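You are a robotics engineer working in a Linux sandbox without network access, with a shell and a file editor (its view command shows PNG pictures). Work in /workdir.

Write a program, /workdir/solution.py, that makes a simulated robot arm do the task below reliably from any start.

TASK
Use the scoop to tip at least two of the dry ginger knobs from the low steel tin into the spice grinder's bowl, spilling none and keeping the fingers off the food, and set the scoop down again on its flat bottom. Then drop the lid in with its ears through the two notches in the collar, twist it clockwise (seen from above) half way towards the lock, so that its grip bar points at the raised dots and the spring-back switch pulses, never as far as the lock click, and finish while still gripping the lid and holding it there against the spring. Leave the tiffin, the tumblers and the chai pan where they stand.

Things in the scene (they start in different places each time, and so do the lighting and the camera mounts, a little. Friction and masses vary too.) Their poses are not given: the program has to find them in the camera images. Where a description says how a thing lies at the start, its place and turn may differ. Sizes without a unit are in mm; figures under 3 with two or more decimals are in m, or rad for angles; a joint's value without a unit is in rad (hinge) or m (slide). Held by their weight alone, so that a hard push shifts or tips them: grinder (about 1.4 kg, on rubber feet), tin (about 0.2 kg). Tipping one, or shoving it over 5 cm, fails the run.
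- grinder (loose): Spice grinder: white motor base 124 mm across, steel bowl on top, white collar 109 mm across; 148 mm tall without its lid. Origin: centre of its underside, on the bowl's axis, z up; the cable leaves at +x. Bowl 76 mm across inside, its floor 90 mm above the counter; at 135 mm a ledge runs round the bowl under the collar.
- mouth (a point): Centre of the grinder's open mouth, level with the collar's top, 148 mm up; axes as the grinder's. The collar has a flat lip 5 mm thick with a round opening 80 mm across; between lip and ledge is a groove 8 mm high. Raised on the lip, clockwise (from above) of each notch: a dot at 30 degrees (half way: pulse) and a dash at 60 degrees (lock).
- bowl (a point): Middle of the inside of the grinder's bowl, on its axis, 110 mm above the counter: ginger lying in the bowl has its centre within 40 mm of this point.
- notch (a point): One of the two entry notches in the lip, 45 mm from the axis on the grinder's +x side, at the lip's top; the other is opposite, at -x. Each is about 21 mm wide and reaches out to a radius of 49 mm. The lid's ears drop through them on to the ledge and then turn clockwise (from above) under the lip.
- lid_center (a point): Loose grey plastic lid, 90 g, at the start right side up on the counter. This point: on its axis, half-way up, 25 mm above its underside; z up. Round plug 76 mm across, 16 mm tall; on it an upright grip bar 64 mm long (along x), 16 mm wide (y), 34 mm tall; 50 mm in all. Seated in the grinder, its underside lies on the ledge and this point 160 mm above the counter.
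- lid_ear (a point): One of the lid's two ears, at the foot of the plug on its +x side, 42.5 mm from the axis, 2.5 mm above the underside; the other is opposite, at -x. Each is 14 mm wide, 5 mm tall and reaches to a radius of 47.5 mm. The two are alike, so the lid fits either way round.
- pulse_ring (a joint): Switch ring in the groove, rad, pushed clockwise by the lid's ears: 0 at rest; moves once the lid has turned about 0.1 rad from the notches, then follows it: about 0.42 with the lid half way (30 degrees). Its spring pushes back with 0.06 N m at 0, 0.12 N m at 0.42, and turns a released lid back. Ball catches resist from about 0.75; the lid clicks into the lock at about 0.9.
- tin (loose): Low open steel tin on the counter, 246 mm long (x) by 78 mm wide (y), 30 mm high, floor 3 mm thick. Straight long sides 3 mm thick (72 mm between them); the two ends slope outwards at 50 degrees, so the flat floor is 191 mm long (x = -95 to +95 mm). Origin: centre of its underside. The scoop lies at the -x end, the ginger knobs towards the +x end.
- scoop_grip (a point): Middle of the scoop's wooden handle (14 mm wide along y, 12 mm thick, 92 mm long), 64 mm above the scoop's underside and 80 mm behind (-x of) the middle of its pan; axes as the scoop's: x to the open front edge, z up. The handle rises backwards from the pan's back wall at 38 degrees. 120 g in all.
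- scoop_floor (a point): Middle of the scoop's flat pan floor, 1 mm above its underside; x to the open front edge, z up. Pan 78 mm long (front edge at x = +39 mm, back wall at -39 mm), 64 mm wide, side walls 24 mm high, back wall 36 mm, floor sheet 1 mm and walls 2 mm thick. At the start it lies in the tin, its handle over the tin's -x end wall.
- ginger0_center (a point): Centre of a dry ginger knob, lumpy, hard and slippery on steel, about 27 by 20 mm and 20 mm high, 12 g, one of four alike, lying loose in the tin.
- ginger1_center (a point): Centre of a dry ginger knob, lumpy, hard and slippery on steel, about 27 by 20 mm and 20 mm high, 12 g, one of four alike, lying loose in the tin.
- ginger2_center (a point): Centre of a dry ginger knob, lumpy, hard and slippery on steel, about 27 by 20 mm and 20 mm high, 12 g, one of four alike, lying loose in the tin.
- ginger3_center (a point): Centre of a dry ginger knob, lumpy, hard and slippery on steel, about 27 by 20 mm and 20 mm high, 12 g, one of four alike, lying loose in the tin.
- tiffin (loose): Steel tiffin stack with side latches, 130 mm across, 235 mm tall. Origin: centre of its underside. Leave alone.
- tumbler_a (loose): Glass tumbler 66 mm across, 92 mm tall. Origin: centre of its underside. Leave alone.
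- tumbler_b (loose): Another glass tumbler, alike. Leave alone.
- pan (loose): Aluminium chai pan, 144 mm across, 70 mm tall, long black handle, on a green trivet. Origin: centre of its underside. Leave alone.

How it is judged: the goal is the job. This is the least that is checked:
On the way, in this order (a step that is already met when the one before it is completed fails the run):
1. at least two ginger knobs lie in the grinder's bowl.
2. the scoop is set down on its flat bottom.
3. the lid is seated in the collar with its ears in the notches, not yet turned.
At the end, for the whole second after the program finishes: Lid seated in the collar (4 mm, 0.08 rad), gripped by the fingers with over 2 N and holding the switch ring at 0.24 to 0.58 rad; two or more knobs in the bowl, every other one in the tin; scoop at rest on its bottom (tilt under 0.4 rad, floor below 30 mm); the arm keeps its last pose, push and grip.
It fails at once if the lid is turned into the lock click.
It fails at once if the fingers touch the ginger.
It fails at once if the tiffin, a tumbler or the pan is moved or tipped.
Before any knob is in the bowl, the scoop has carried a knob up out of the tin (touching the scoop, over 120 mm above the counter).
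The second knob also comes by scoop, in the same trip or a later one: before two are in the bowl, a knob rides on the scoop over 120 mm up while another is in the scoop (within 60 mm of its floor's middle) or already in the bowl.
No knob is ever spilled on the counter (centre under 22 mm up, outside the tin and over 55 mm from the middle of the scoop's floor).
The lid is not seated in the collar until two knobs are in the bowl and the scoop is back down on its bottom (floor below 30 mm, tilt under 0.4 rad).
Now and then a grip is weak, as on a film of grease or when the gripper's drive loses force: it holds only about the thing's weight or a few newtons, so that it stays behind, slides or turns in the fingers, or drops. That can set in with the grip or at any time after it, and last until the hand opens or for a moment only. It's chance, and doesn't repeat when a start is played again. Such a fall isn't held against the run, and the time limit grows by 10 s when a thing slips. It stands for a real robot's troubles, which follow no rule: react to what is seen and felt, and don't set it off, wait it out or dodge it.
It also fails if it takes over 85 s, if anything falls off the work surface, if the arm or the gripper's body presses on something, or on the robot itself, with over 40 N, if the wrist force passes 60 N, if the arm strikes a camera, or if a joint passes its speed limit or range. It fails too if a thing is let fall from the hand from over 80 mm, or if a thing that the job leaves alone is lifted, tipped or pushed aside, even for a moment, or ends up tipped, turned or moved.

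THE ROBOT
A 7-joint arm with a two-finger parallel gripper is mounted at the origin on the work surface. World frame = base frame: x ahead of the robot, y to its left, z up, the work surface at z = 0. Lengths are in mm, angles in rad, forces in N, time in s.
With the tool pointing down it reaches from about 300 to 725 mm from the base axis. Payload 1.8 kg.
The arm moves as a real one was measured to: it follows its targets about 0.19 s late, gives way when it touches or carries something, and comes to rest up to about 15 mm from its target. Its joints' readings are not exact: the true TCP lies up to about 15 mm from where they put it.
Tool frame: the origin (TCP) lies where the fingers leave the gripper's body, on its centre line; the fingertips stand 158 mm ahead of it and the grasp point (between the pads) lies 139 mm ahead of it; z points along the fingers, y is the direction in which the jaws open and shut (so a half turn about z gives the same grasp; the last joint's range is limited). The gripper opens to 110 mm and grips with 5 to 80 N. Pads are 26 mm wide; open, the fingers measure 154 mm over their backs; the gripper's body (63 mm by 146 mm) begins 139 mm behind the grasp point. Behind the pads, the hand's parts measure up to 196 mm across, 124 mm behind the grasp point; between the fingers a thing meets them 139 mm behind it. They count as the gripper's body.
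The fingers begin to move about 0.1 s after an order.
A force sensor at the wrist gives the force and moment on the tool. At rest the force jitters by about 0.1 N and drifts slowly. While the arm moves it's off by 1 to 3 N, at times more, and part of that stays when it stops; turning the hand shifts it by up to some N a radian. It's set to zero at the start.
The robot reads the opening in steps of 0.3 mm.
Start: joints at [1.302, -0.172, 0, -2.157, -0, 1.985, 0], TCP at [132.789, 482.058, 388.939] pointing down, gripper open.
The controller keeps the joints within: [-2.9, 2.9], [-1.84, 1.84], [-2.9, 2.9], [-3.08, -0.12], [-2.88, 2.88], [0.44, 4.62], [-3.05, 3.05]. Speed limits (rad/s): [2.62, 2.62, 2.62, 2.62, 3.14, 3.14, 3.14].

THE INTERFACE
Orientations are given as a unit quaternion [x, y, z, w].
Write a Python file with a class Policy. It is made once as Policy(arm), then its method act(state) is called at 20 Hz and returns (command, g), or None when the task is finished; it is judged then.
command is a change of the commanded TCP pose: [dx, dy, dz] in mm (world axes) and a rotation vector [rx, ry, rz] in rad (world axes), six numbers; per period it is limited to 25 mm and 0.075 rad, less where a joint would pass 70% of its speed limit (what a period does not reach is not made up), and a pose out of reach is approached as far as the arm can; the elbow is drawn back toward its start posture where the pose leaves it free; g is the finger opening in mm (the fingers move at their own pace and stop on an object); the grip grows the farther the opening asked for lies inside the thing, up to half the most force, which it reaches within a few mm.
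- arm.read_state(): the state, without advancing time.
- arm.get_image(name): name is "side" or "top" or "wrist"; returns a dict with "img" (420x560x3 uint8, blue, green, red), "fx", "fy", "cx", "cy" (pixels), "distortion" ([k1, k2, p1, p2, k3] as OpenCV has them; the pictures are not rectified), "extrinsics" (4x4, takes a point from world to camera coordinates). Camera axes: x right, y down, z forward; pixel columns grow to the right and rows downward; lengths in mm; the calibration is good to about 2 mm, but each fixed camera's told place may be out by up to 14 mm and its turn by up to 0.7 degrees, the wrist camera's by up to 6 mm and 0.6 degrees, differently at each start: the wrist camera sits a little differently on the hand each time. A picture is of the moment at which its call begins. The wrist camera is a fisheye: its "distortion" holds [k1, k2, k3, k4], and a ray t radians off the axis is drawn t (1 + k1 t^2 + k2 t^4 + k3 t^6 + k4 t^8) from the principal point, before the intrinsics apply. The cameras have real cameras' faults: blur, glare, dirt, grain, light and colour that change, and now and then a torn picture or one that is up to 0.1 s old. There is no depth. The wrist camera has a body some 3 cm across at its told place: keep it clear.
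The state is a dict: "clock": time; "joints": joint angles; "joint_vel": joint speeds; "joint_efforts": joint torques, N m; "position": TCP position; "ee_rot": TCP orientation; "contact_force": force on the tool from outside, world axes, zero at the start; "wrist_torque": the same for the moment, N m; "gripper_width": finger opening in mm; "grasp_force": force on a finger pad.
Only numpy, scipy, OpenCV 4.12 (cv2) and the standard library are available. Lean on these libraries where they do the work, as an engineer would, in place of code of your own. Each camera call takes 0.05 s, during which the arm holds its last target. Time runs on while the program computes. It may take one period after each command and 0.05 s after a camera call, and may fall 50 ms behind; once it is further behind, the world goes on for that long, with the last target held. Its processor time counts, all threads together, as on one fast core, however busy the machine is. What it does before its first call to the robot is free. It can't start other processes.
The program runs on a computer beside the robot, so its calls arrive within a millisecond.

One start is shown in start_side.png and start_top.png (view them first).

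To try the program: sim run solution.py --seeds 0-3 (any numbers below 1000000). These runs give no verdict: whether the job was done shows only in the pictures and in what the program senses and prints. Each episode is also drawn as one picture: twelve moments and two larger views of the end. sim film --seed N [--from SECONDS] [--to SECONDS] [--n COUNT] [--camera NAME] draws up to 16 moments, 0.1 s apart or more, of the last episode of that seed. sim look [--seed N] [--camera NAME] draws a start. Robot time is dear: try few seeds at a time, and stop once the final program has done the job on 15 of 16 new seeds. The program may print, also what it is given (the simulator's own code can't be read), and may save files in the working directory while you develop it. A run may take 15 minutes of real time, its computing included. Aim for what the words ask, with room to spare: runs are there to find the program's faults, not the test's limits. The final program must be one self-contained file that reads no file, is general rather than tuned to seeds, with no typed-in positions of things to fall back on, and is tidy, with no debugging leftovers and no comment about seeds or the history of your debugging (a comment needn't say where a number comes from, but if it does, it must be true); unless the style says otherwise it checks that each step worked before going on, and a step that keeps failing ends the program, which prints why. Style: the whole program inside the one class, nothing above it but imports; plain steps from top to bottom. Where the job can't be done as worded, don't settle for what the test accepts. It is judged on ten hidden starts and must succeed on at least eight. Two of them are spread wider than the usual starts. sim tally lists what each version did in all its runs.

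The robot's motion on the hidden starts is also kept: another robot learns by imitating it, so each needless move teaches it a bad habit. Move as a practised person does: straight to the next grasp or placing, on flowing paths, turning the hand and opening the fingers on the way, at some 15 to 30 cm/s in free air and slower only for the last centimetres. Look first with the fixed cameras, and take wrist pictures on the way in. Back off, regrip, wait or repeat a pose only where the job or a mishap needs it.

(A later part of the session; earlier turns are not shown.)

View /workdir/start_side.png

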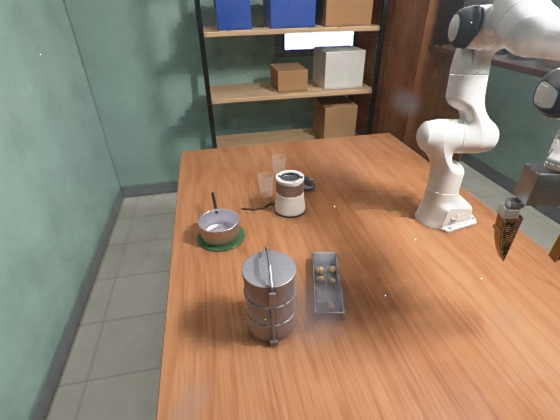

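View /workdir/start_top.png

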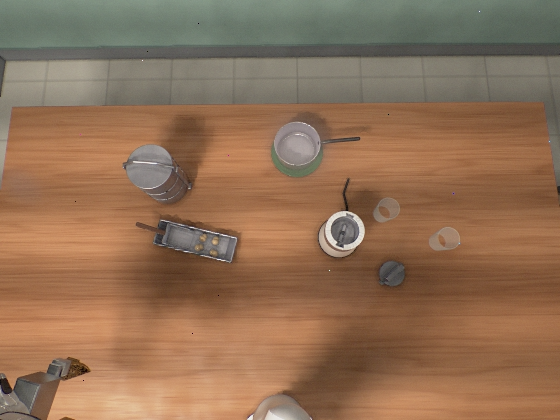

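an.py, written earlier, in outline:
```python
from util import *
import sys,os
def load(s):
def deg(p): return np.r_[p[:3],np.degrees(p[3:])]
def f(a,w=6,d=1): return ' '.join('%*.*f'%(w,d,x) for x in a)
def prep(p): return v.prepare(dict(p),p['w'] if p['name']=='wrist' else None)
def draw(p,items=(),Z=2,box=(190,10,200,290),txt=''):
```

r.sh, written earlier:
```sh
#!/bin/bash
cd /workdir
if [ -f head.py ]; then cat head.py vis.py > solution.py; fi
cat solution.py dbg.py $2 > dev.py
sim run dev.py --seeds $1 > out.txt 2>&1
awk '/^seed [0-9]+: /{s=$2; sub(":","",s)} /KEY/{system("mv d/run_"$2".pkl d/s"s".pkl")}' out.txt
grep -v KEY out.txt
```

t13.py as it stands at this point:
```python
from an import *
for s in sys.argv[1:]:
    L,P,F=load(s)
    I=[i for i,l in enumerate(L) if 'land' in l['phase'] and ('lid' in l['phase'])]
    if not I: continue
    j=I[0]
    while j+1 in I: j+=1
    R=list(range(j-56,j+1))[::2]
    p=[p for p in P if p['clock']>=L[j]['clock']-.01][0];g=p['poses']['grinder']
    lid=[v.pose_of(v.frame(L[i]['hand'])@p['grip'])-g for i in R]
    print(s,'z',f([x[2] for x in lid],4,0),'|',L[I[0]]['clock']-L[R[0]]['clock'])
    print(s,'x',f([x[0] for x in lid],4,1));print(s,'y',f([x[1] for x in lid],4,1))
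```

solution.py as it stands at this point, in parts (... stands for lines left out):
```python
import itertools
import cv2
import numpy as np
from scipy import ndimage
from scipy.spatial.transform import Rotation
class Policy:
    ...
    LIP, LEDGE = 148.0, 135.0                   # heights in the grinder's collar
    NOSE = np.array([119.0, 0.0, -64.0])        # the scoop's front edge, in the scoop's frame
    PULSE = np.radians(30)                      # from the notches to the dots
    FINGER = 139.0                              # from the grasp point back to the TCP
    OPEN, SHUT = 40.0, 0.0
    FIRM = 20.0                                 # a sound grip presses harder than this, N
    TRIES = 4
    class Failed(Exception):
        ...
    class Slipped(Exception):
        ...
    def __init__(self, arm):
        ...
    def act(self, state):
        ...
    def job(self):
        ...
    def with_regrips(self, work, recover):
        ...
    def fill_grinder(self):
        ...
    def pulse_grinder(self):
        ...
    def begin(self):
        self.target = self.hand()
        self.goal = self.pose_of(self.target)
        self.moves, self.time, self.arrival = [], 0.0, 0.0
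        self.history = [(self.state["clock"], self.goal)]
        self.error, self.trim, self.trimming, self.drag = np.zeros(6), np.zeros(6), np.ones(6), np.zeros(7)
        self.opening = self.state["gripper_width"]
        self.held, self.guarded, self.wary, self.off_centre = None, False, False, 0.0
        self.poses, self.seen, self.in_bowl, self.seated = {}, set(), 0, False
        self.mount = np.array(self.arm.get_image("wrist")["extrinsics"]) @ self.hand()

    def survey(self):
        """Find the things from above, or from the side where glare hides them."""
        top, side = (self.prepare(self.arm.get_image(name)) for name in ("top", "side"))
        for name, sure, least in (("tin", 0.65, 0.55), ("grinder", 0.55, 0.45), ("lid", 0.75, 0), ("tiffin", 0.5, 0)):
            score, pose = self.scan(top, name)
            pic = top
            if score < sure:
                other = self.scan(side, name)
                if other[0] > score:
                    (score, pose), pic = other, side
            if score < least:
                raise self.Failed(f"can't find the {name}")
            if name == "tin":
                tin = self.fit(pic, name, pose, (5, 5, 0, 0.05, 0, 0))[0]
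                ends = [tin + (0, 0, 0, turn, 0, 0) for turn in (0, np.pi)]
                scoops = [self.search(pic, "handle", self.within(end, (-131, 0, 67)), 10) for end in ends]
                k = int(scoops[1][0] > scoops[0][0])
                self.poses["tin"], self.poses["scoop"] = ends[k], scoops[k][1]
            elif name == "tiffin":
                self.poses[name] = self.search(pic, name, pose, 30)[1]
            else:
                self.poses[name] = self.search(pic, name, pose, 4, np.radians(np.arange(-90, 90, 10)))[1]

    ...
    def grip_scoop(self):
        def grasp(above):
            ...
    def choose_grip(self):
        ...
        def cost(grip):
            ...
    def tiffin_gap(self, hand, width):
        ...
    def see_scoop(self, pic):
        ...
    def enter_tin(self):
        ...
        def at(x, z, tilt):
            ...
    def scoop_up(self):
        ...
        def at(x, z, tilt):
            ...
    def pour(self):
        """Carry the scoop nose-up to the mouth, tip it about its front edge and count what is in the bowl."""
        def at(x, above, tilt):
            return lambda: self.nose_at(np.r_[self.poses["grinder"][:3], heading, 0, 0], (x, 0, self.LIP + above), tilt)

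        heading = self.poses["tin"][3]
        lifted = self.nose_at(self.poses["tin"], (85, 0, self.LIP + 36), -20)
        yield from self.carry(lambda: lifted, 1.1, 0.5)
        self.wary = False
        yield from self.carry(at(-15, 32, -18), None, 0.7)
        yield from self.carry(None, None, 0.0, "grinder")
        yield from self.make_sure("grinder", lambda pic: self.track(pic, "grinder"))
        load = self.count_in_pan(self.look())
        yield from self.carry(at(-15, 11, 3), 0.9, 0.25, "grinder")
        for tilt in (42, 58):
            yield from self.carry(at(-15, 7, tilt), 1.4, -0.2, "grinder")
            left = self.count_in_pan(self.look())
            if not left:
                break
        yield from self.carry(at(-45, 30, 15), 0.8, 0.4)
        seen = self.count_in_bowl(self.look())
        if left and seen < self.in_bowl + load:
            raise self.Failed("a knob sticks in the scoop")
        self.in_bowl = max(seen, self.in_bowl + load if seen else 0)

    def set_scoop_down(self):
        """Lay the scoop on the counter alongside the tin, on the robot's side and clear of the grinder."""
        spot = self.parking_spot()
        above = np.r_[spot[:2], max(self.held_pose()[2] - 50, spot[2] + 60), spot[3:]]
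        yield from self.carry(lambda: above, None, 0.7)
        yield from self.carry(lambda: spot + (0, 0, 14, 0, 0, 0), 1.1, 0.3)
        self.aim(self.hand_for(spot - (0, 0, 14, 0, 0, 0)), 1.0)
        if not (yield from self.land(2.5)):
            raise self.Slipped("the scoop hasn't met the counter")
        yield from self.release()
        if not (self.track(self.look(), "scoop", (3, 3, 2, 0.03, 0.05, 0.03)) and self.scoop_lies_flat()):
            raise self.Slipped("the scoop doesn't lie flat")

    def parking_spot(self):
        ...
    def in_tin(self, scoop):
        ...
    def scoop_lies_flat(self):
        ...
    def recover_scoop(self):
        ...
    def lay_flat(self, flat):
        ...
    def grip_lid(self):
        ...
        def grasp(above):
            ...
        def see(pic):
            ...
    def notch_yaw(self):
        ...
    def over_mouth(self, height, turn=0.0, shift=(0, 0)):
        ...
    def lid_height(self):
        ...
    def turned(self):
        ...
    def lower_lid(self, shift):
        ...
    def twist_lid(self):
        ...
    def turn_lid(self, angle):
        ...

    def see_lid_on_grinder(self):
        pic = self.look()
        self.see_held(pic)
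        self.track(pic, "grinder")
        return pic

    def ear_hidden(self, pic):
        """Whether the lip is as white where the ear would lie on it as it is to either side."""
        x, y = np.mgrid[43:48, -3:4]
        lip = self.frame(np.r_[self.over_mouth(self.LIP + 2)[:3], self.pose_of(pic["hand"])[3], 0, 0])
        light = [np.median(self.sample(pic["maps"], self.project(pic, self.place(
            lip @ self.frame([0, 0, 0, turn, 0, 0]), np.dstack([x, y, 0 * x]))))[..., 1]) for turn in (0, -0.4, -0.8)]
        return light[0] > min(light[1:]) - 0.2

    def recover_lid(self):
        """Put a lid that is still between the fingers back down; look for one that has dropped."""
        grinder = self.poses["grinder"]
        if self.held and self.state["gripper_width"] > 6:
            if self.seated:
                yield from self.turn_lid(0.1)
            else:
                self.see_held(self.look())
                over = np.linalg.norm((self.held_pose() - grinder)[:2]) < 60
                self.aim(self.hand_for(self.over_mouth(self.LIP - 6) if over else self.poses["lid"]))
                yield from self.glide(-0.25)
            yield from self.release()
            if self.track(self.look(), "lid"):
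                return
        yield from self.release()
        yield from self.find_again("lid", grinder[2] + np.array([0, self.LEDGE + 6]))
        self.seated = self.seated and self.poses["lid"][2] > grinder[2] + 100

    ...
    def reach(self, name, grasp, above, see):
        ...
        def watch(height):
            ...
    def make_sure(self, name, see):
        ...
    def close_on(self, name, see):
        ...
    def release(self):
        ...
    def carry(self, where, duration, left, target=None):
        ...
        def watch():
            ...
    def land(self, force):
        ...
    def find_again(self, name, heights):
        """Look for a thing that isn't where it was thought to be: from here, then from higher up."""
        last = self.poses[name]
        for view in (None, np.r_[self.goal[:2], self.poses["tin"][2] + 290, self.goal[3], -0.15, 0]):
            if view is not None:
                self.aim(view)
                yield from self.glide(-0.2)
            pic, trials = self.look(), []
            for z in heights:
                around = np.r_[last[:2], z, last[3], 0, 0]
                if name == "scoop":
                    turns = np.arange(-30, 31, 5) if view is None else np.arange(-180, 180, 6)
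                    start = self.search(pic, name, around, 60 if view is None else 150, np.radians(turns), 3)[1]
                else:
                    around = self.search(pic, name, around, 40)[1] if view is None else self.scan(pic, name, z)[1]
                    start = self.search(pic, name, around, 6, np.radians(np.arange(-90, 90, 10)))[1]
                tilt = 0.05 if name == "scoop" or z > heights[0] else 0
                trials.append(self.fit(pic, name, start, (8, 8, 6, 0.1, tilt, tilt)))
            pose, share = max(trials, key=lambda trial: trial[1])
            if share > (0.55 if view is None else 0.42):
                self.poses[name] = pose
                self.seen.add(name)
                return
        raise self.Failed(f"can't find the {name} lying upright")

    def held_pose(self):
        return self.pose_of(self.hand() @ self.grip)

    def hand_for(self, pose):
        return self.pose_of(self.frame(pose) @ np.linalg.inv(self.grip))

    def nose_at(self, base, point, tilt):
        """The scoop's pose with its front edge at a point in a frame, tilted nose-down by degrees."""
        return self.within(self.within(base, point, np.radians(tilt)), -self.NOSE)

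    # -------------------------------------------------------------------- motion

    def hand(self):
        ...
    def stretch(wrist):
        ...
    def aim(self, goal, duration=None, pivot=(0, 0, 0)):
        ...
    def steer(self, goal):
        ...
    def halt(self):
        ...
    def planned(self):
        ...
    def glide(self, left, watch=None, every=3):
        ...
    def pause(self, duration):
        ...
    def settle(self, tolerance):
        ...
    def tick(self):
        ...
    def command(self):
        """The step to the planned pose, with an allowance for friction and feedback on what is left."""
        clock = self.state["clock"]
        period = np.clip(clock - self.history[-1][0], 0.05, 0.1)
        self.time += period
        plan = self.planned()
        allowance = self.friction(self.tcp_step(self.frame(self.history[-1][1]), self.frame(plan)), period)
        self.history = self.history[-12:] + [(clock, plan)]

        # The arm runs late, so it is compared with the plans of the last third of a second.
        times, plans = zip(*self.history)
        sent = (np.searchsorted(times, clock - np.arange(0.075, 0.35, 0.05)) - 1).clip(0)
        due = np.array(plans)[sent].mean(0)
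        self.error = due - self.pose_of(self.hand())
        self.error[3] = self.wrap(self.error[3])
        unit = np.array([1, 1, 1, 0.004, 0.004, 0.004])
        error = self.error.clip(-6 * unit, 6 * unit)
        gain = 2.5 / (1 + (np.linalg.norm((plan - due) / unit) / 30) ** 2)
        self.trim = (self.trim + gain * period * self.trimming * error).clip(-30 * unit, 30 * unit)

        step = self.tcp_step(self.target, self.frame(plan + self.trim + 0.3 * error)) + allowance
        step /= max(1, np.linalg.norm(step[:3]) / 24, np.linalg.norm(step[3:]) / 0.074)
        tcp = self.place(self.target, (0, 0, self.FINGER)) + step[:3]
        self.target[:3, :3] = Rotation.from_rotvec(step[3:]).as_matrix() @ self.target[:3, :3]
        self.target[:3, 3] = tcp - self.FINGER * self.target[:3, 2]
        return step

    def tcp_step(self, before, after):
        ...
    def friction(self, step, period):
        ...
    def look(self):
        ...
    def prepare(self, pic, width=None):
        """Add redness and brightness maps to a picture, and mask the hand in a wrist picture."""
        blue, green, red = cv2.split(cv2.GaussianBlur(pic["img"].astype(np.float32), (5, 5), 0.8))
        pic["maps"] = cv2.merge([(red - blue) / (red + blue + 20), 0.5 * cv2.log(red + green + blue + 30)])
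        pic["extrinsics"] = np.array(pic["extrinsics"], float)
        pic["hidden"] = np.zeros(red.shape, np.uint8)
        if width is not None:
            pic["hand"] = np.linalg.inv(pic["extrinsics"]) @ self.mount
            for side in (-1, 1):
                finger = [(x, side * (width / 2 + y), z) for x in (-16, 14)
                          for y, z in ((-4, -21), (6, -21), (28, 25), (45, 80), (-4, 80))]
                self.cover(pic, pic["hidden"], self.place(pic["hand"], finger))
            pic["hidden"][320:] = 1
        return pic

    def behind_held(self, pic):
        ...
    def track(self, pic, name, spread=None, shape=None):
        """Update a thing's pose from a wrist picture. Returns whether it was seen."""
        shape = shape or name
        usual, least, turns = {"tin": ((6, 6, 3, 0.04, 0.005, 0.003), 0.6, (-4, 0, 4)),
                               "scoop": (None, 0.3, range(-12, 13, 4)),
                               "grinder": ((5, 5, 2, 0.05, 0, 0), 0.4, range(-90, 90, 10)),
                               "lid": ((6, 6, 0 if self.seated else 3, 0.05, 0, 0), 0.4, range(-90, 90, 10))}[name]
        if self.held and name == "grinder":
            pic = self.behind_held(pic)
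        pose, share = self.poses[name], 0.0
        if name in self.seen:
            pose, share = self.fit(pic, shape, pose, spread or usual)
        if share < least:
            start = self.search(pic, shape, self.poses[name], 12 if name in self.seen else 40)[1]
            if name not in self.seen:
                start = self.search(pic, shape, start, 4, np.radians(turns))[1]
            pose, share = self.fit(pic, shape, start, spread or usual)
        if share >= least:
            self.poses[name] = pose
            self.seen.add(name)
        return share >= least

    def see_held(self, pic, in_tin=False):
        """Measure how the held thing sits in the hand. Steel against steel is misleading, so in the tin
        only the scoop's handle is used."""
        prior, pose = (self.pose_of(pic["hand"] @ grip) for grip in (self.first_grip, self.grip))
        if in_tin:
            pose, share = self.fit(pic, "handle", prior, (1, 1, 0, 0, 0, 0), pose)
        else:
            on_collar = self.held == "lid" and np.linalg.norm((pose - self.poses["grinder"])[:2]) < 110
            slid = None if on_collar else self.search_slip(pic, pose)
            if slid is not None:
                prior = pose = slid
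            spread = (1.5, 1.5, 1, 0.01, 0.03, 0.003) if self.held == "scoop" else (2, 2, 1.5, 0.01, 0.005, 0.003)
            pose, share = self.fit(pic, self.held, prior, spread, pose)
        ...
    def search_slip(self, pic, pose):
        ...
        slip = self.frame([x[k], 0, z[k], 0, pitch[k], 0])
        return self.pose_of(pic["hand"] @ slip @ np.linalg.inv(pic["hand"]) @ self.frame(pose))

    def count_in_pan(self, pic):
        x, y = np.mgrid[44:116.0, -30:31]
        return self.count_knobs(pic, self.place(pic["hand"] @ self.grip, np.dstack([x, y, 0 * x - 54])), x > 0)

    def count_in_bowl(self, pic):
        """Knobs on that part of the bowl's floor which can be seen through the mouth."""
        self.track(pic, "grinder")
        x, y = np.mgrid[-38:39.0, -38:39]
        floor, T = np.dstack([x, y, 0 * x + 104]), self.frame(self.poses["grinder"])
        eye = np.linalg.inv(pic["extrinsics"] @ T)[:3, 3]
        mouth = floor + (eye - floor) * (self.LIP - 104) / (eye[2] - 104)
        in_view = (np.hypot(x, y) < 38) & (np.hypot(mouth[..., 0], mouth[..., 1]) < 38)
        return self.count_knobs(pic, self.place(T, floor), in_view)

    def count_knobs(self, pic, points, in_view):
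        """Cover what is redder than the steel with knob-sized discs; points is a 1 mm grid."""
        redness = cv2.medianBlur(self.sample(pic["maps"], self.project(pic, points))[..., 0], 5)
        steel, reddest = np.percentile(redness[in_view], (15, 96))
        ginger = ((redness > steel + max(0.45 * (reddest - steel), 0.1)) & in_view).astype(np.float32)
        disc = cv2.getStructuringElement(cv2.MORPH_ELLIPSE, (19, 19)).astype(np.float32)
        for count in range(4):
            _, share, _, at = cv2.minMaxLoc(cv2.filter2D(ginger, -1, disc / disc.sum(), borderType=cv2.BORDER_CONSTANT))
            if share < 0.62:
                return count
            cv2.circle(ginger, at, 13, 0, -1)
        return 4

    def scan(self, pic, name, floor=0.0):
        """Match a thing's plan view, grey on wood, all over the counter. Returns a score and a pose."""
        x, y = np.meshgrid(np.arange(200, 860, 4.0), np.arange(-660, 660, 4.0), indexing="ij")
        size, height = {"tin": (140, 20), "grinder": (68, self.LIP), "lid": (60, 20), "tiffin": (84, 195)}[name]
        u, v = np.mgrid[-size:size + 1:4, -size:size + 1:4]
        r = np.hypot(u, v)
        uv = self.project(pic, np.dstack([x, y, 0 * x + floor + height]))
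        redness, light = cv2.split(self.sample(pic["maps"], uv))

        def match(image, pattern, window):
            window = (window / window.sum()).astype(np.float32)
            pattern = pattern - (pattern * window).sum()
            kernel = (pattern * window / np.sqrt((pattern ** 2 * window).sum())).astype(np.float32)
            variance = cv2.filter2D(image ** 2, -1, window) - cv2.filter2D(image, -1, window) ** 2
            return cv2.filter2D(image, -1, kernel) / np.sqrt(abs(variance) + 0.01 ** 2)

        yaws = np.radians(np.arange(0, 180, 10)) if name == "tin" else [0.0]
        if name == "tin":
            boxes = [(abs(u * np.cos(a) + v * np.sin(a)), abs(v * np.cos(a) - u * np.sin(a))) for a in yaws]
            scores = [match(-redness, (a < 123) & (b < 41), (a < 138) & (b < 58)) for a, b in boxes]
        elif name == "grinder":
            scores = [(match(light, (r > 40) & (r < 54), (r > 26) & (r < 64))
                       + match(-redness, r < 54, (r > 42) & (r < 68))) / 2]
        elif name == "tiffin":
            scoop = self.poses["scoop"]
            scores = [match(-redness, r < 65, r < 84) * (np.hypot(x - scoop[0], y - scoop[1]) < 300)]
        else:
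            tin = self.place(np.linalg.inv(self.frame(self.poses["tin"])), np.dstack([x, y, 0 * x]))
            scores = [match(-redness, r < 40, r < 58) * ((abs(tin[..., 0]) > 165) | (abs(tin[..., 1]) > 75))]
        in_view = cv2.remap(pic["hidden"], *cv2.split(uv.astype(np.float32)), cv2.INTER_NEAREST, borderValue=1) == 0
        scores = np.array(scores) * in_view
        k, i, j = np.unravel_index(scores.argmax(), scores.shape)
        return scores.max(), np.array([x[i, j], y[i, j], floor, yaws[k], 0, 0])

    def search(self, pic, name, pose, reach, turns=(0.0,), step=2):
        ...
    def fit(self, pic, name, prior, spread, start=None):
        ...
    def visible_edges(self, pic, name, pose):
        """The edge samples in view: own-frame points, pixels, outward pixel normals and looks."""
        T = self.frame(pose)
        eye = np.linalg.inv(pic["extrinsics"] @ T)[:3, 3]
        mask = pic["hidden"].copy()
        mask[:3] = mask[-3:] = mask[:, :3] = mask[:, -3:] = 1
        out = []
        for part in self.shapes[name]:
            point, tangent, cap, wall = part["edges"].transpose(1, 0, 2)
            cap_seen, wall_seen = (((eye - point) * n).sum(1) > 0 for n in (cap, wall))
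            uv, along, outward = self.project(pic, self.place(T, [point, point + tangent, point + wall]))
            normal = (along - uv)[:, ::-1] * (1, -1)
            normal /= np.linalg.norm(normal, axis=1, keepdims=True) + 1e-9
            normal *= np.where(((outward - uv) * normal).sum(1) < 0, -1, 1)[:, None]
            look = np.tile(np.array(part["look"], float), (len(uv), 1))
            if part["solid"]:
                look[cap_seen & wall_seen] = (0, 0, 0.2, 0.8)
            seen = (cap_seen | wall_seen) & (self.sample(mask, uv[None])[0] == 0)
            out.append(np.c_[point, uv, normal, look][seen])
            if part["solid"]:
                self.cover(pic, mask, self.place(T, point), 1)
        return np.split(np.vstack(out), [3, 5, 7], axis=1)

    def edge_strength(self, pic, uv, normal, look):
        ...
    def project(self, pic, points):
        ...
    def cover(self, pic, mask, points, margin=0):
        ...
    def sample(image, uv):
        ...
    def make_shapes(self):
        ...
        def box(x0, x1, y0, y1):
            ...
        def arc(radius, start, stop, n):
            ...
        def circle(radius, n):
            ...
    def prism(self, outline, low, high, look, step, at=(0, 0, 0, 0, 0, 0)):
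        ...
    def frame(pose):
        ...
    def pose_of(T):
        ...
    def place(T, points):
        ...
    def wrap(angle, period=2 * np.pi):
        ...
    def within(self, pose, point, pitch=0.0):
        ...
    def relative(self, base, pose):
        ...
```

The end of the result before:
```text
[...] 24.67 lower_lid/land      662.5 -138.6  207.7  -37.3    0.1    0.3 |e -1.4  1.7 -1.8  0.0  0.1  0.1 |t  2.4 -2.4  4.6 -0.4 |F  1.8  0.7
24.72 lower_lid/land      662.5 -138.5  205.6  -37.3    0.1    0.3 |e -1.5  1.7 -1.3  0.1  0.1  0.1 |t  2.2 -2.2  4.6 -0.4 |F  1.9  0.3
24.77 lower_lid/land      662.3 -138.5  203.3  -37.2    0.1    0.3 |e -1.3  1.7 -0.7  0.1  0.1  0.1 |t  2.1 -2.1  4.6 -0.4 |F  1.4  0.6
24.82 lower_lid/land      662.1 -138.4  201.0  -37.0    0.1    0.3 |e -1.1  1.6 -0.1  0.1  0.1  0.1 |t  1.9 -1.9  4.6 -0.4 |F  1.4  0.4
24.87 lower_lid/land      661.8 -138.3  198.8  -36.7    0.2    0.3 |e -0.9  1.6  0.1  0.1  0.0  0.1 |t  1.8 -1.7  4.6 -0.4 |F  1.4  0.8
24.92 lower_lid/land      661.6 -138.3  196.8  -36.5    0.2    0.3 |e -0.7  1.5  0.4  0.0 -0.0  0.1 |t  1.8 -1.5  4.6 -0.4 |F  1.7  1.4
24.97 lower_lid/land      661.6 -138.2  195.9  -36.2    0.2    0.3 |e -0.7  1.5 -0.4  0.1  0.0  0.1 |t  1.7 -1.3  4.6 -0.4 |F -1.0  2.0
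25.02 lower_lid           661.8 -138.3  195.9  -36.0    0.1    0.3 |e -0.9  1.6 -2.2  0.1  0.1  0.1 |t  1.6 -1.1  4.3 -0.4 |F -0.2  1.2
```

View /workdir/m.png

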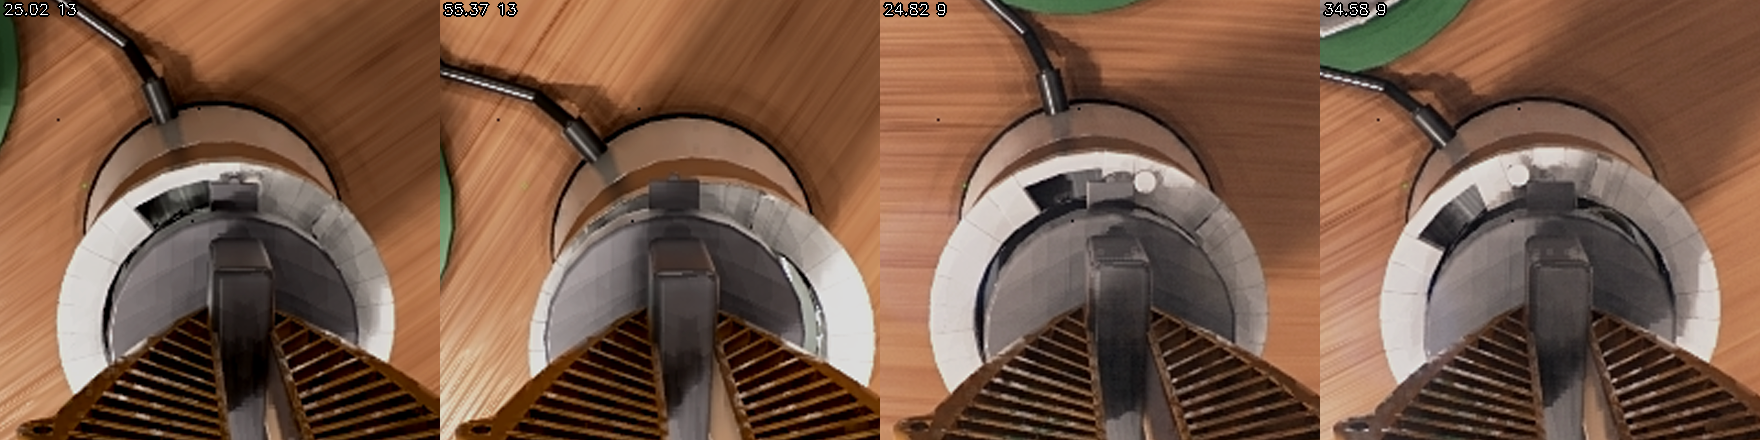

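```bash
cd /workdir && cat > e3.py <<'E'
exec(open('ed.py').read())
rep('''            elif name == "tiffin":
                self.poses[name] = self.search(pic, name, pose, 30)[1]
''','''            elif name == "grinder":
                self.poses[name] = self.fit(pic, name, self.search(pic, name, pose, 6)[1], (3, 3, 0, 0, 0, 0))[0]
                self.find_notches(pic)
            elif name == "tiffin":
                self.poses[name] = self.search(pic, name, pose, 30)[1]
''')
rep('''        self.mount =''','''        self.notch_votes = np.zeros(90)
        self.mount =''')
rep('''"grinder": ((5, 5, 2, 0.05, 0, 0), 0.4, range(-90, 90, 10)),''','''"grinder": ((5, 5, 2, 0.05, 0, 0), 0.4, (0,)),''')
rep('''            self.seen.add(name)
        return share >= least
''','''            self.seen.add(name)
            if name == "grinder":
                self.find_notches(pic)
        return share >= least

    def find_notches(self, pic):
        """Pool what all pictures show of two dark gaps in the white lip, and turn the grinder's pose to them."""
        grinder = self.poses["grinder"]
        radius, angle = np.meshgrid((43, 45, 47), np.radians(np.arange(0, 360, 2)), indexing="ij")
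        uv = self.project(pic, grinder[:3] + np.dstack([radius * np.cos(angle), radius * np.sin(angle), 0 * angle + self.LIP]))
        light = np.where(self.sample(pic["hidden"], uv), np.nan, self.sample(pic["maps"], uv)[..., 1]).mean(0)
        gap, left, right = (np.mean([np.roll(light, k) for k in ks], 0) for ks in (range(-6, 7), (8, 9, 10), (-8, -9, -10)))
        self.notch_votes += (np.nan_to_num(np.minimum(left, right) - gap).clip(0) ** 2).reshape(2, -1).sum(0)
        off = self.wrap(angle[0, self.notch_votes.argmax()] - grinder[3], np.pi)
        if abs(off) > 0.08:
            self.poses["grinder"] = grinder + (0, 0, 0, off, 0, 0)
''')
rep('''        pic["hidden"] = np.zeros(red.shape, np.uint8)
''','''        pic["hidden"] = np.pad(np.zeros(np.subtract(red.shape, 6), np.uint8), 3, constant_values=1)
''')
rep('''        mask[:3] = mask[-3:] = mask[:, :3] = mask[:, -3:] = 1
''','')
rep('''        in_view = cv2.remap(pic["hidden"], *cv2.split(uv.astype(np.float32)), cv2.INTER_NEAREST, borderValue=1) == 0
        scores = np.array(scores) * in_view
''','''        scores = np.array(scores) * (self.sample(pic["hidden"], uv) == 0)
''')
rep('''        if self.held and name == "grinder":
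''','''        if self.held and name == "grinder" or self.held and name == "tin" and name not in self.seen:
''')
save()
E
python3 e3.py; cat > t14.py <<'E'
from an import *
v.seated=False
for s in sys.argv[1:]:
    L,P,F=load(s);v.poses={};v.notch_votes=np.zeros(90)
    D={p['name']:p for p in P[:3]}
    class A:
        def get_image(s,n): return dict(D[n])
    v.arm=A();v.survey();o=['%.0f(%.2f)'%(np.degrees(v.wrap(v.poses['grinder'][3],np.pi)),v.notch_votes.max()**.5)]
    I=sorted({x[0] for x in F if x[1]=='grinder' and x[4]>.4 and x[0]>2})
    for i in I:
        if i+1>=len(P): continue
        v.poses['grinder']=P[i+1]['poses']['grinder'];v.held,v.grip=P[i]['held'],P[i]['grip'];p=prep(P[i])
        v.find_notches(v.behind_held(p) if v.held else p)
        if i in I[::4]: o.append('%.0f/%.0f'%tuple(np.degrees(v.wrap(np.array([np.radians(2*v.notch_votes.argmax()),P[i+1]['poses']['grinder'][3]]),np.pi))))
    k=v.notch_votes.argmax();rest=np.roll(v.notch_votes,-k)[8:-8].max()
    print(s,*o[:12],'| %.2f %.2f'%(v.notch_votes.max(),rest))
    p=prep(P[-1]);v.poses['grinder']=P[-1]['poses']['grinder']
    x, y = np.mgrid[43:48, -3:4];lip = v.frame(np.r_[v.over_mouth(v.LIP + 2)[:3], v.pose_of(p["hand"])[3], 0, 0])
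    print('   ear',f([np.median(v.sample(p["maps"], v.project(p, v.place(lip @ v.frame([0, 0, 0, turn, 0, 0]), np.dstack([x, y, 0 * x]))))[..., 1]) for turn in (.52,.27,0, -0.27, -0.8)],5,2))
E
python3 t14.py 0 1 2 3 4 5 6 7 8 9 10 11 12 13 14
```

```text
0 -28(0.35) -28/-40 -28/-37 -28/-38 -28/-37 -28/-29 -28/-28 | 0.49 0.00
   ear  2.91  3.20  3.20  3.20  3.20
1 26(0.25) | 0.06 0.00
   ear  2.80  2.89  2.83  2.92  2.62
2 -24(0.41) | 0.17 0.00
   ear  2.82  2.85  2.87  2.88  2.88
3 0(0.36) | 0.13 0.00
   ear  2.77  2.84  3.20  3.20  2.84
4 -24(0.31) | 0.10 0.00
   ear  2.90  2.88  2.87  2.91  3.14
5 -12(0.32) | 0.10 0.00
   ear  2.46  2.52  2.50  3.11  3.09
6 -8(0.30) | 0.09 0.00
   ear  2.93  2.94  3.03  3.11  3.18
7 -16(0.38) | 0.14 0.00
   ear  3.17  3.11  3.05  2.95  2.90
8 16(0.38) 16/13 16/15 16/16 16/16 16/14 16/16 16/16 | 3.87 0.02
   ear  2.55  3.13  3.20  3.20  3.20
9 16(0.23) 16/-10 16/-4 14/-2 14/2 16/2 16/1 16/1 16/1 16/2 16/2 16/1 | 3.51 0.02
   ear  2.95  3.16  2.88  2.92  2.95
10 -20(0.40) -20/-21 -20/-21 -20/-21 -20/-21 -20/-19 -20/-20 | 2.46 0.00
   ear  2.58  3.07  3.06  3.06  3.20
11 -24(0.09) -30/-29 -28/-28 -28/-27 -28/-28 -28/-28 -28/-27 | 4.94 0.01
   ear  2.57  3.20  3.20  3.20  3.20
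12 -18(0.32) -18/-10 -20/-5 -20/-9 -20/-15 | 0.48 0.00
   ear  2.69  2.72  2.71  2.71  2.71
13 -14(0.31) -14/-40 -14/-34 -14/-35 -14/-37 -14/-35 -14/-38 -14/-35 -14/-37 -14/-33 -14/-32 -14/-31 | 4.43 0.11
   ear  2.84  2.49  2.83  2.86  3.06
14 20(0.27) 20/18 20/20 20/20 20/20 20/20 20/20 | 4.58 0.01
   ear  2.70  3.18  3.17  3.19  3.19
```

```bash
cd /workdir && cat > t15.py <<'E'
from an import *
O=[]
for s in sys.argv[1:]:
    L,P,F=load(s)
    I=[i for i,p in enumerate(P) if p['phase'].startswith('twist')]
    for i in I:
        p=prep(P[i]);g=P[i]['poses']['grinder'];lid=v.pose_of(p['hand']@P[i]['grip'])
        x,y=np.mgrid[43:47,-12:13];T=v.frame(np.r_[lid[:2],g[2]+v.LIP+3,lid[3],0,0])
        uv=v.project(p,v.place(T,np.dstack([x,y,0*x])));l=v.sample(p['maps'],uv)[...,1].mean(0)
        print(s,f(l[::2],5,2),'  %.2f'%(min(l[:3].max(),l[-3:].max())-np.median(l[8:17])))
E
python3 t15.py 0 8 9 10 11 13 14
```

```text
0  3.20  3.20  3.20  3.20  3.20  3.20  3.20  3.20  3.20  3.20  3.20  3.20  3.18   0.00
8  3.20  3.20  3.20  3.20  3.20  3.20  3.20  3.20  3.18  3.20  3.20  3.20  3.06   -0.01
9  2.96  2.94  2.94  2.67  2.66  2.68  2.70  2.70  2.73  2.76  2.72  2.80  2.85   0.16
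9  2.85  2.86  2.89  2.82  2.83  2.81  2.79  2.75  2.76  2.90  3.13  3.15  3.15   0.07
10  3.11  3.10  3.09  3.07  3.07  3.08  3.09  3.08  3.07  3.08  3.11  3.13  2.90   0.03
11  3.20  3.20  3.20  3.20  3.20  3.20  3.20  3.14  3.19  3.20  3.20  3.19  2.68   -0.01
13  2.96  2.95  3.02  2.64  2.55  2.57  2.57  2.57  2.60  2.62  2.83  2.94  2.97   0.39
13  2.96  2.97  2.94  2.77  2.58  2.60  2.59  2.59  2.66  2.70  2.79  2.96  3.07   0.39
13  2.93  2.97  2.96  2.83  2.66  2.67  2.65  2.61  2.74  2.77  2.86  3.06  3.11   0.31
13  2.92  2.91  2.97  2.94  2.71  2.70  2.71  2.66  2.71  2.78  2.84  3.09  3.12   0.22
13  2.94  2.88  2.90  2.93  2.68  2.69  2.69  2.63  2.70  2.72  2.86  3.16  3.16   0.27
13  2.95  2.92  2.88  2.57  2.54  2.55  2.59  2.62  2.67  2.69  2.73  2.69  2.63   0.09
14  3.20  3.19  3.19  3.18  3.16  3.18  3.17  3.13  3.15  3.17  3.18  3.19  3.10   0.03
```

```bash
cd /workdir && cat > e4.py <<'E'
exec(open('ed.py').read())
between('    def ear_hidden','    def recover_lid','''    def ear_hidden(self, pic):
        """Whether the lip is as white where the ear would lie on it as it is to either side."""
        lid = self.pose_of(pic["hand"] @ self.grip)
        lip = self.frame([*lid[:2], self.poses["grinder"][2] + self.LIP + 3, lid[3], 0, 0])
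        x, y = np.mgrid[43:47, -13:14]
        light = self.sample(pic["maps"], self.project(pic, self.place(lip, np.dstack([x, y, 0 * x]))))[..., 1].mean(0)
        return np.median(light[9:-9]) > min(light[:4].max(), light[-4:].max()) - 0.1

''')
between('    def count_in_bowl','    def count_knobs','''    def count_in_bowl(self, pic):
        """Knobs on that part of the bowl's floor which can be seen through the mouth; None if it is too little."""
        self.track(pic, "grinder")
        x, y = np.mgrid[-38:39.0, -38:39]
        floor, T = np.dstack([x, y, 0 * x + 104]), self.frame(self.poses["grinder"])
        eye = np.linalg.inv(pic["extrinsics"] @ T)[:3, 3]
        mouth = floor + (eye - floor) * (self.LIP - 104) / (eye[2] - 104)
        hidden = self.sample(self.behind_held(pic)["hidden"], self.project(pic, self.place(T, floor)))
        in_view = (np.hypot(x, y) < 38) & (np.hypot(mouth[..., 0], mouth[..., 1]) < 38) & (hidden == 0)
        self.dbg = in_view.mean()
        return self.count_knobs(pic, self.place(T, floor), in_view) if in_view.mean() > 0.2 else None

''')
save()
E
python3 e4.py; cat > t16.py <<'E'
from an import *
v.seated=False;O=[]
for s in sys.argv[1:]:
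    L,P,F=load(s);v.notch_votes=np.zeros(90)
    I=[i for i,p in enumerate(P) if p['phase'].startswith('pour') and not P[i+1]['phase'].startswith('pour')]
    for i in I:
        p=prep(P[i]);v.poses=dict(P[i]['poses']);v.held,v.grip=P[i]['held'],P[i]['grip'];v.seen={'grinder'}
        n=v.count_in_bowl(p);print(s,n,getattr(v,'dbg',0));O.append(draw(P[i],Z=1.5,box=(170,0,240,240),txt='%s: %s'%(s,n)))
grid(O,5)
E
python3 t16.py 0 1 2 4 8 9 10 11 12 13 14
```

View /workdir/m.png

```text
0 2 0.5952099848203745
8 3 0.6422668240850059
9 3 0.6124135604655085
10 4 0.604317760161916
11 4 0.6466520492494519
12 None 0.011300387923764548
13 0 0.5827289593523359
14 2 0.6060043852251644
```

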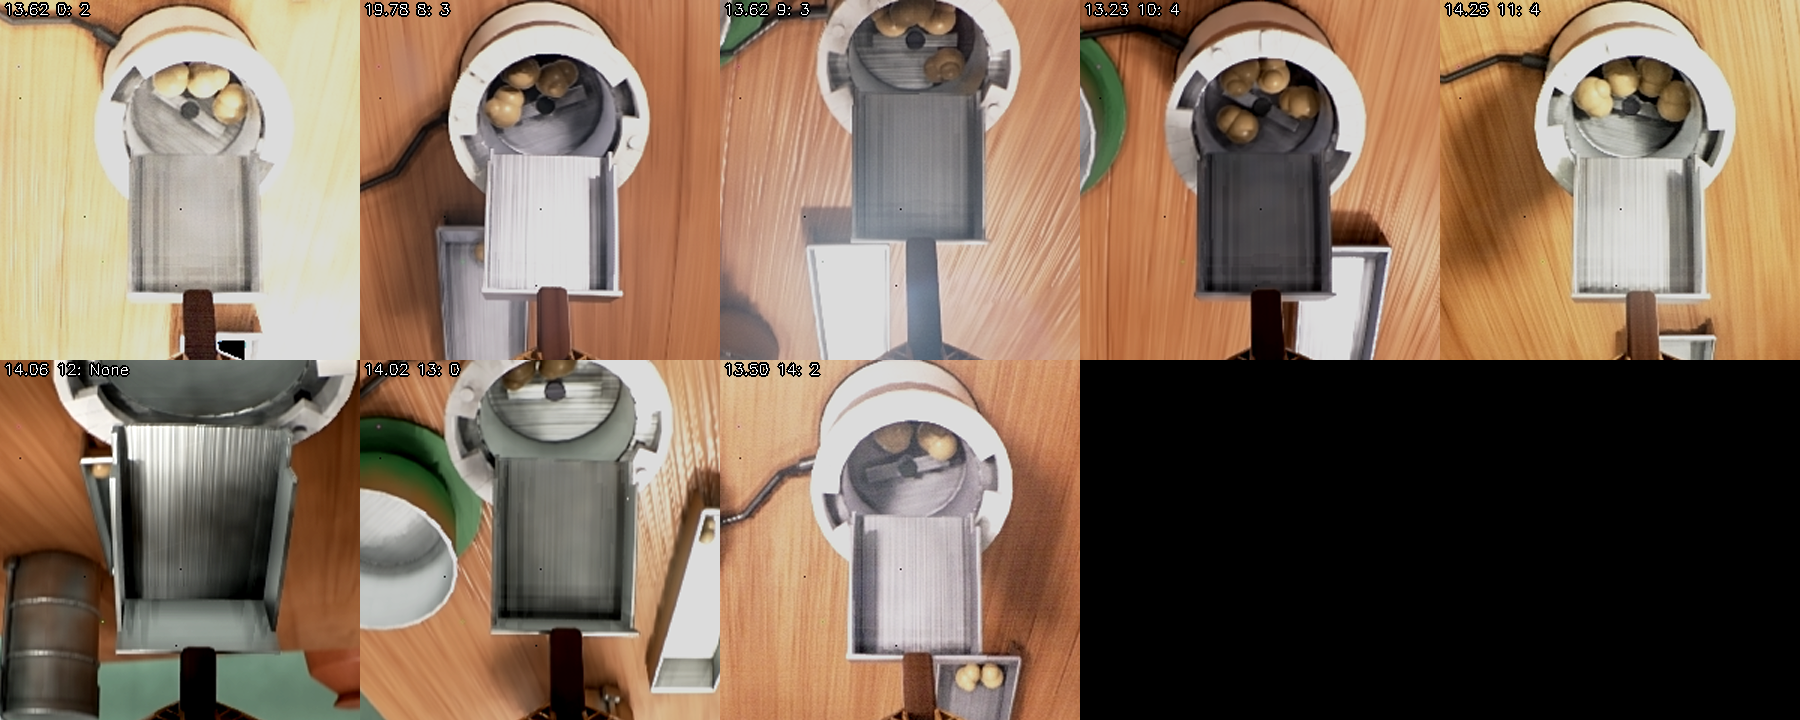

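```bash
cd /workdir && cat > e5.py <<'E'
exec(open('ed.py').read())
between('    def count_in_bowl','    def count_knobs','''    def count_in_bowl(self, pic):
        """Knobs on the bowl's floor, as seen through the mouth; None if the picture cuts the floor off."""
        self.track(pic, "grinder")
        x, y = np.mgrid[-38:39.0, -38:39]
        floor, T = np.dstack([x, y, 0 * x + 104]), self.frame(self.poses["grinder"])
        eye = np.linalg.inv(pic["extrinsics"] @ T)[:3, 3]
        mouth = floor + (eye - floor) * (self.LIP - 104) / (eye[2] - 104)
        in_view = (np.hypot(x, y) < 38) & (np.hypot(mouth[..., 0], mouth[..., 1]) < 38)
        if in_view.mean() < 0.3 or self.sample(pic["hidden"], self.project(pic, self.place(T, floor)))[in_view].any():
            return None
        return self.count_knobs(pic, self.place(T, floor), in_view)

''')
between('        if left and seen <','    def set_scoop_down','''        if left and (seen or 0) < self.in_bowl + load:
            raise self.Failed("a knob sticks in the scoop")
        self.in_bowl = 0 if seen == 0 else max(seen or 0, self.in_bowl + load)

''')
rep('''        gain = 2.5 / (1 + (np.linalg.norm((plan - due) / unit) / 30) ** 2)''','''        gain = 2.5 / (1 + (np.linalg.norm((plan - plans[-9:][0]) / unit) / 45) ** 2)''')
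save()
E
python3 e5.py; sed -i "s/'lid' in l\['phase'\]/'lid' in l['phase']/" t13.py; ./r.sh 12,13,9,15; python3 t13.py 12 13 9 15
```

```text
seed 12: ran (28.02 s, 0.47 s of it while the program computed)
  peaks (forces smoothed over 0.04 s; joint_speed as a share of its limit): {'wrist_N': 6.73, 'joint_speed': 0.34}
  printed:
    Done: 3 knobs in the bowl, lid held at 29 degrees.
seed 13: ran (29.86 s, 0.36 s of it while the program computed)
  peaks (forces smoothed over 0.04 s; joint_speed as a share of its limit): {'wrist_N': 7.01, 'joint_speed': 0.32}
  printed:
    24.9 s: the lid has caught on the lip
    Done: 3 knobs in the bowl, lid held at 29 degrees.
seed 9: ran (27.8 s, 0.4 s of it while the program computed)
  peaks (forces smoothed over 0.04 s; joint_speed as a share of its limit): {'wrist_N': 5.27, 'joint_speed': 0.59}
  printed:
    Done: 4 knobs in the bowl, lid held at 29 degrees.
seed 15: ran (35.47 s, 0.32 s of it while the program computed)
  peaks (forces smoothed over 0.04 s; joint_speed as a share of its limit): {'wrist_N': 5.92, 'joint_speed': 0.42}
  printed:
    6.0 s: the grip on the scoop has gone weak
    20.4 s: the scoop hasn't met the counter
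    Done: 4 knobs in the bowl, lid held at 29 degrees.
seed 9 drawn, picture: /workdir/pics/film_49_9.png
seed 12 drawn, picture: /workdir/pics/film_49_12.png
seed 13 drawn, picture: /workdir/pics/film_49_13.png
seed 15 drawn, picture: /workdir/pics/film_49_15.png
4 run
12 z    1   14   46   68  104  124  141  161  169  170  169  168  168  168  167  166  162  157  155  154  154  153  150  147  143  139  136  133  132 | 2.400000000000002
12 x 124.7 124.2 125.8 125.8 125.6 125.3 119.9 106.7 95.6 68.0 50.5 26.4 13.0 -3.8 -10.8 -10.5 -7.9 -5.0 -3.1 -1.1 -0.3  0.7  1.3  1.2  0.7  0.3  0.1  0.1  0.3
12 y -134.0 -133.3 -134.6 -134.6 -134.1 -133.6 -129.4 -114.9 -103.4 -79.6 -64.0 -40.3 -27.2 -11.4 -4.7 -3.6 -2.8 -1.3 -0.2  0.1 -0.1 -0.4 -0.6 -0.5 -0.4 -0.3 -0.3 -0.3 -0.3
13 z    0   -2   -2   -2   -2   -2   -1    6   34   56   79  116  134  151  168  173  172  172  170  168  166  165  164  163  160  157  154  150  146 | 3.0
13 x -54.5 -54.1 -53.3 -52.8 -52.7 -52.7 -52.6 -53.8 -53.2 -52.1 -53.1 -52.5 -52.1 -49.6 -42.0 -33.7 -24.1 -17.6 -8.6 -2.8 -2.2 -2.9 -2.4 -1.8 -0.6  0.1  0.8  1.0  0.9
13 y -145.0 -144.4 -144.2 -144.3 -144.5 -144.5 -144.7 -144.9 -146.1 -147.0 -147.0 -146.7 -143.8 -134.1 -111.2 -87.5 -57.4 -35.1 -8.1  3.0  3.3  1.8  0.5 -0.2 -1.3 -1.9 -2.4 -2.7 -2.9
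9 z    7   36   58   81  117  135  152  170  174  175  174  173  172  172  173  173  173  172  170  166  160  156  152  149  145  142  139  136  133 | 2.5500000000000007
9 x -117.8 -115.9 -113.3 -113.8 -113.5 -113.3 -109.7 -98.3 -90.3 -80.6 -65.0 -50.8 -34.2 -22.8 -8.4 -0.7  0.1 -0.3 -0.1 -0.3 -0.4 -0.5 -0.4 -0.4 -0.4 -0.4 -0.4 -0.5 -0.6
9 y -217.0 -216.2 -215.5 -214.8 -215.3 -213.3 -205.3 -185.1 -169.5 -147.7 -111.0 -81.8 -53.1 -34.2 -10.3  1.7  3.1  1.6  0.5  0.1 -0.4 -0.7 -0.9 -1.2 -1.3 -1.5 -1.5 -1.5 -1.6
15 z  129  146  169  178  180  177  176  175  175  177  177  175  174  173  172  170  169  165  162  159  155  150  146  143  140  137  134  131  131 | 2.3500000000000014
15 x 34.7 33.0 32.7 32.4 28.8 23.9 21.5 19.0 14.6  9.6  6.4  2.8  0.4 -0.7 -1.6 -1.7 -2.0 -2.4 -2.5 -2.3 -1.4 -0.7 -0.2  0.1  0.2  0.2  0.0 -0.1  0.1
15 y -333.7 -328.8 -311.5 -297.8 -278.3 -238.6 -213.8 -187.6 -142.7 -107.2 -86.6 -54.9 -28.5 -15.1 -4.0 -3.0 -3.1 -2.8 -2.4 -2.0 -1.6 -1.2 -0.8 -0.5 -0.3 -0.2 -0.0  0.1  0.1
```

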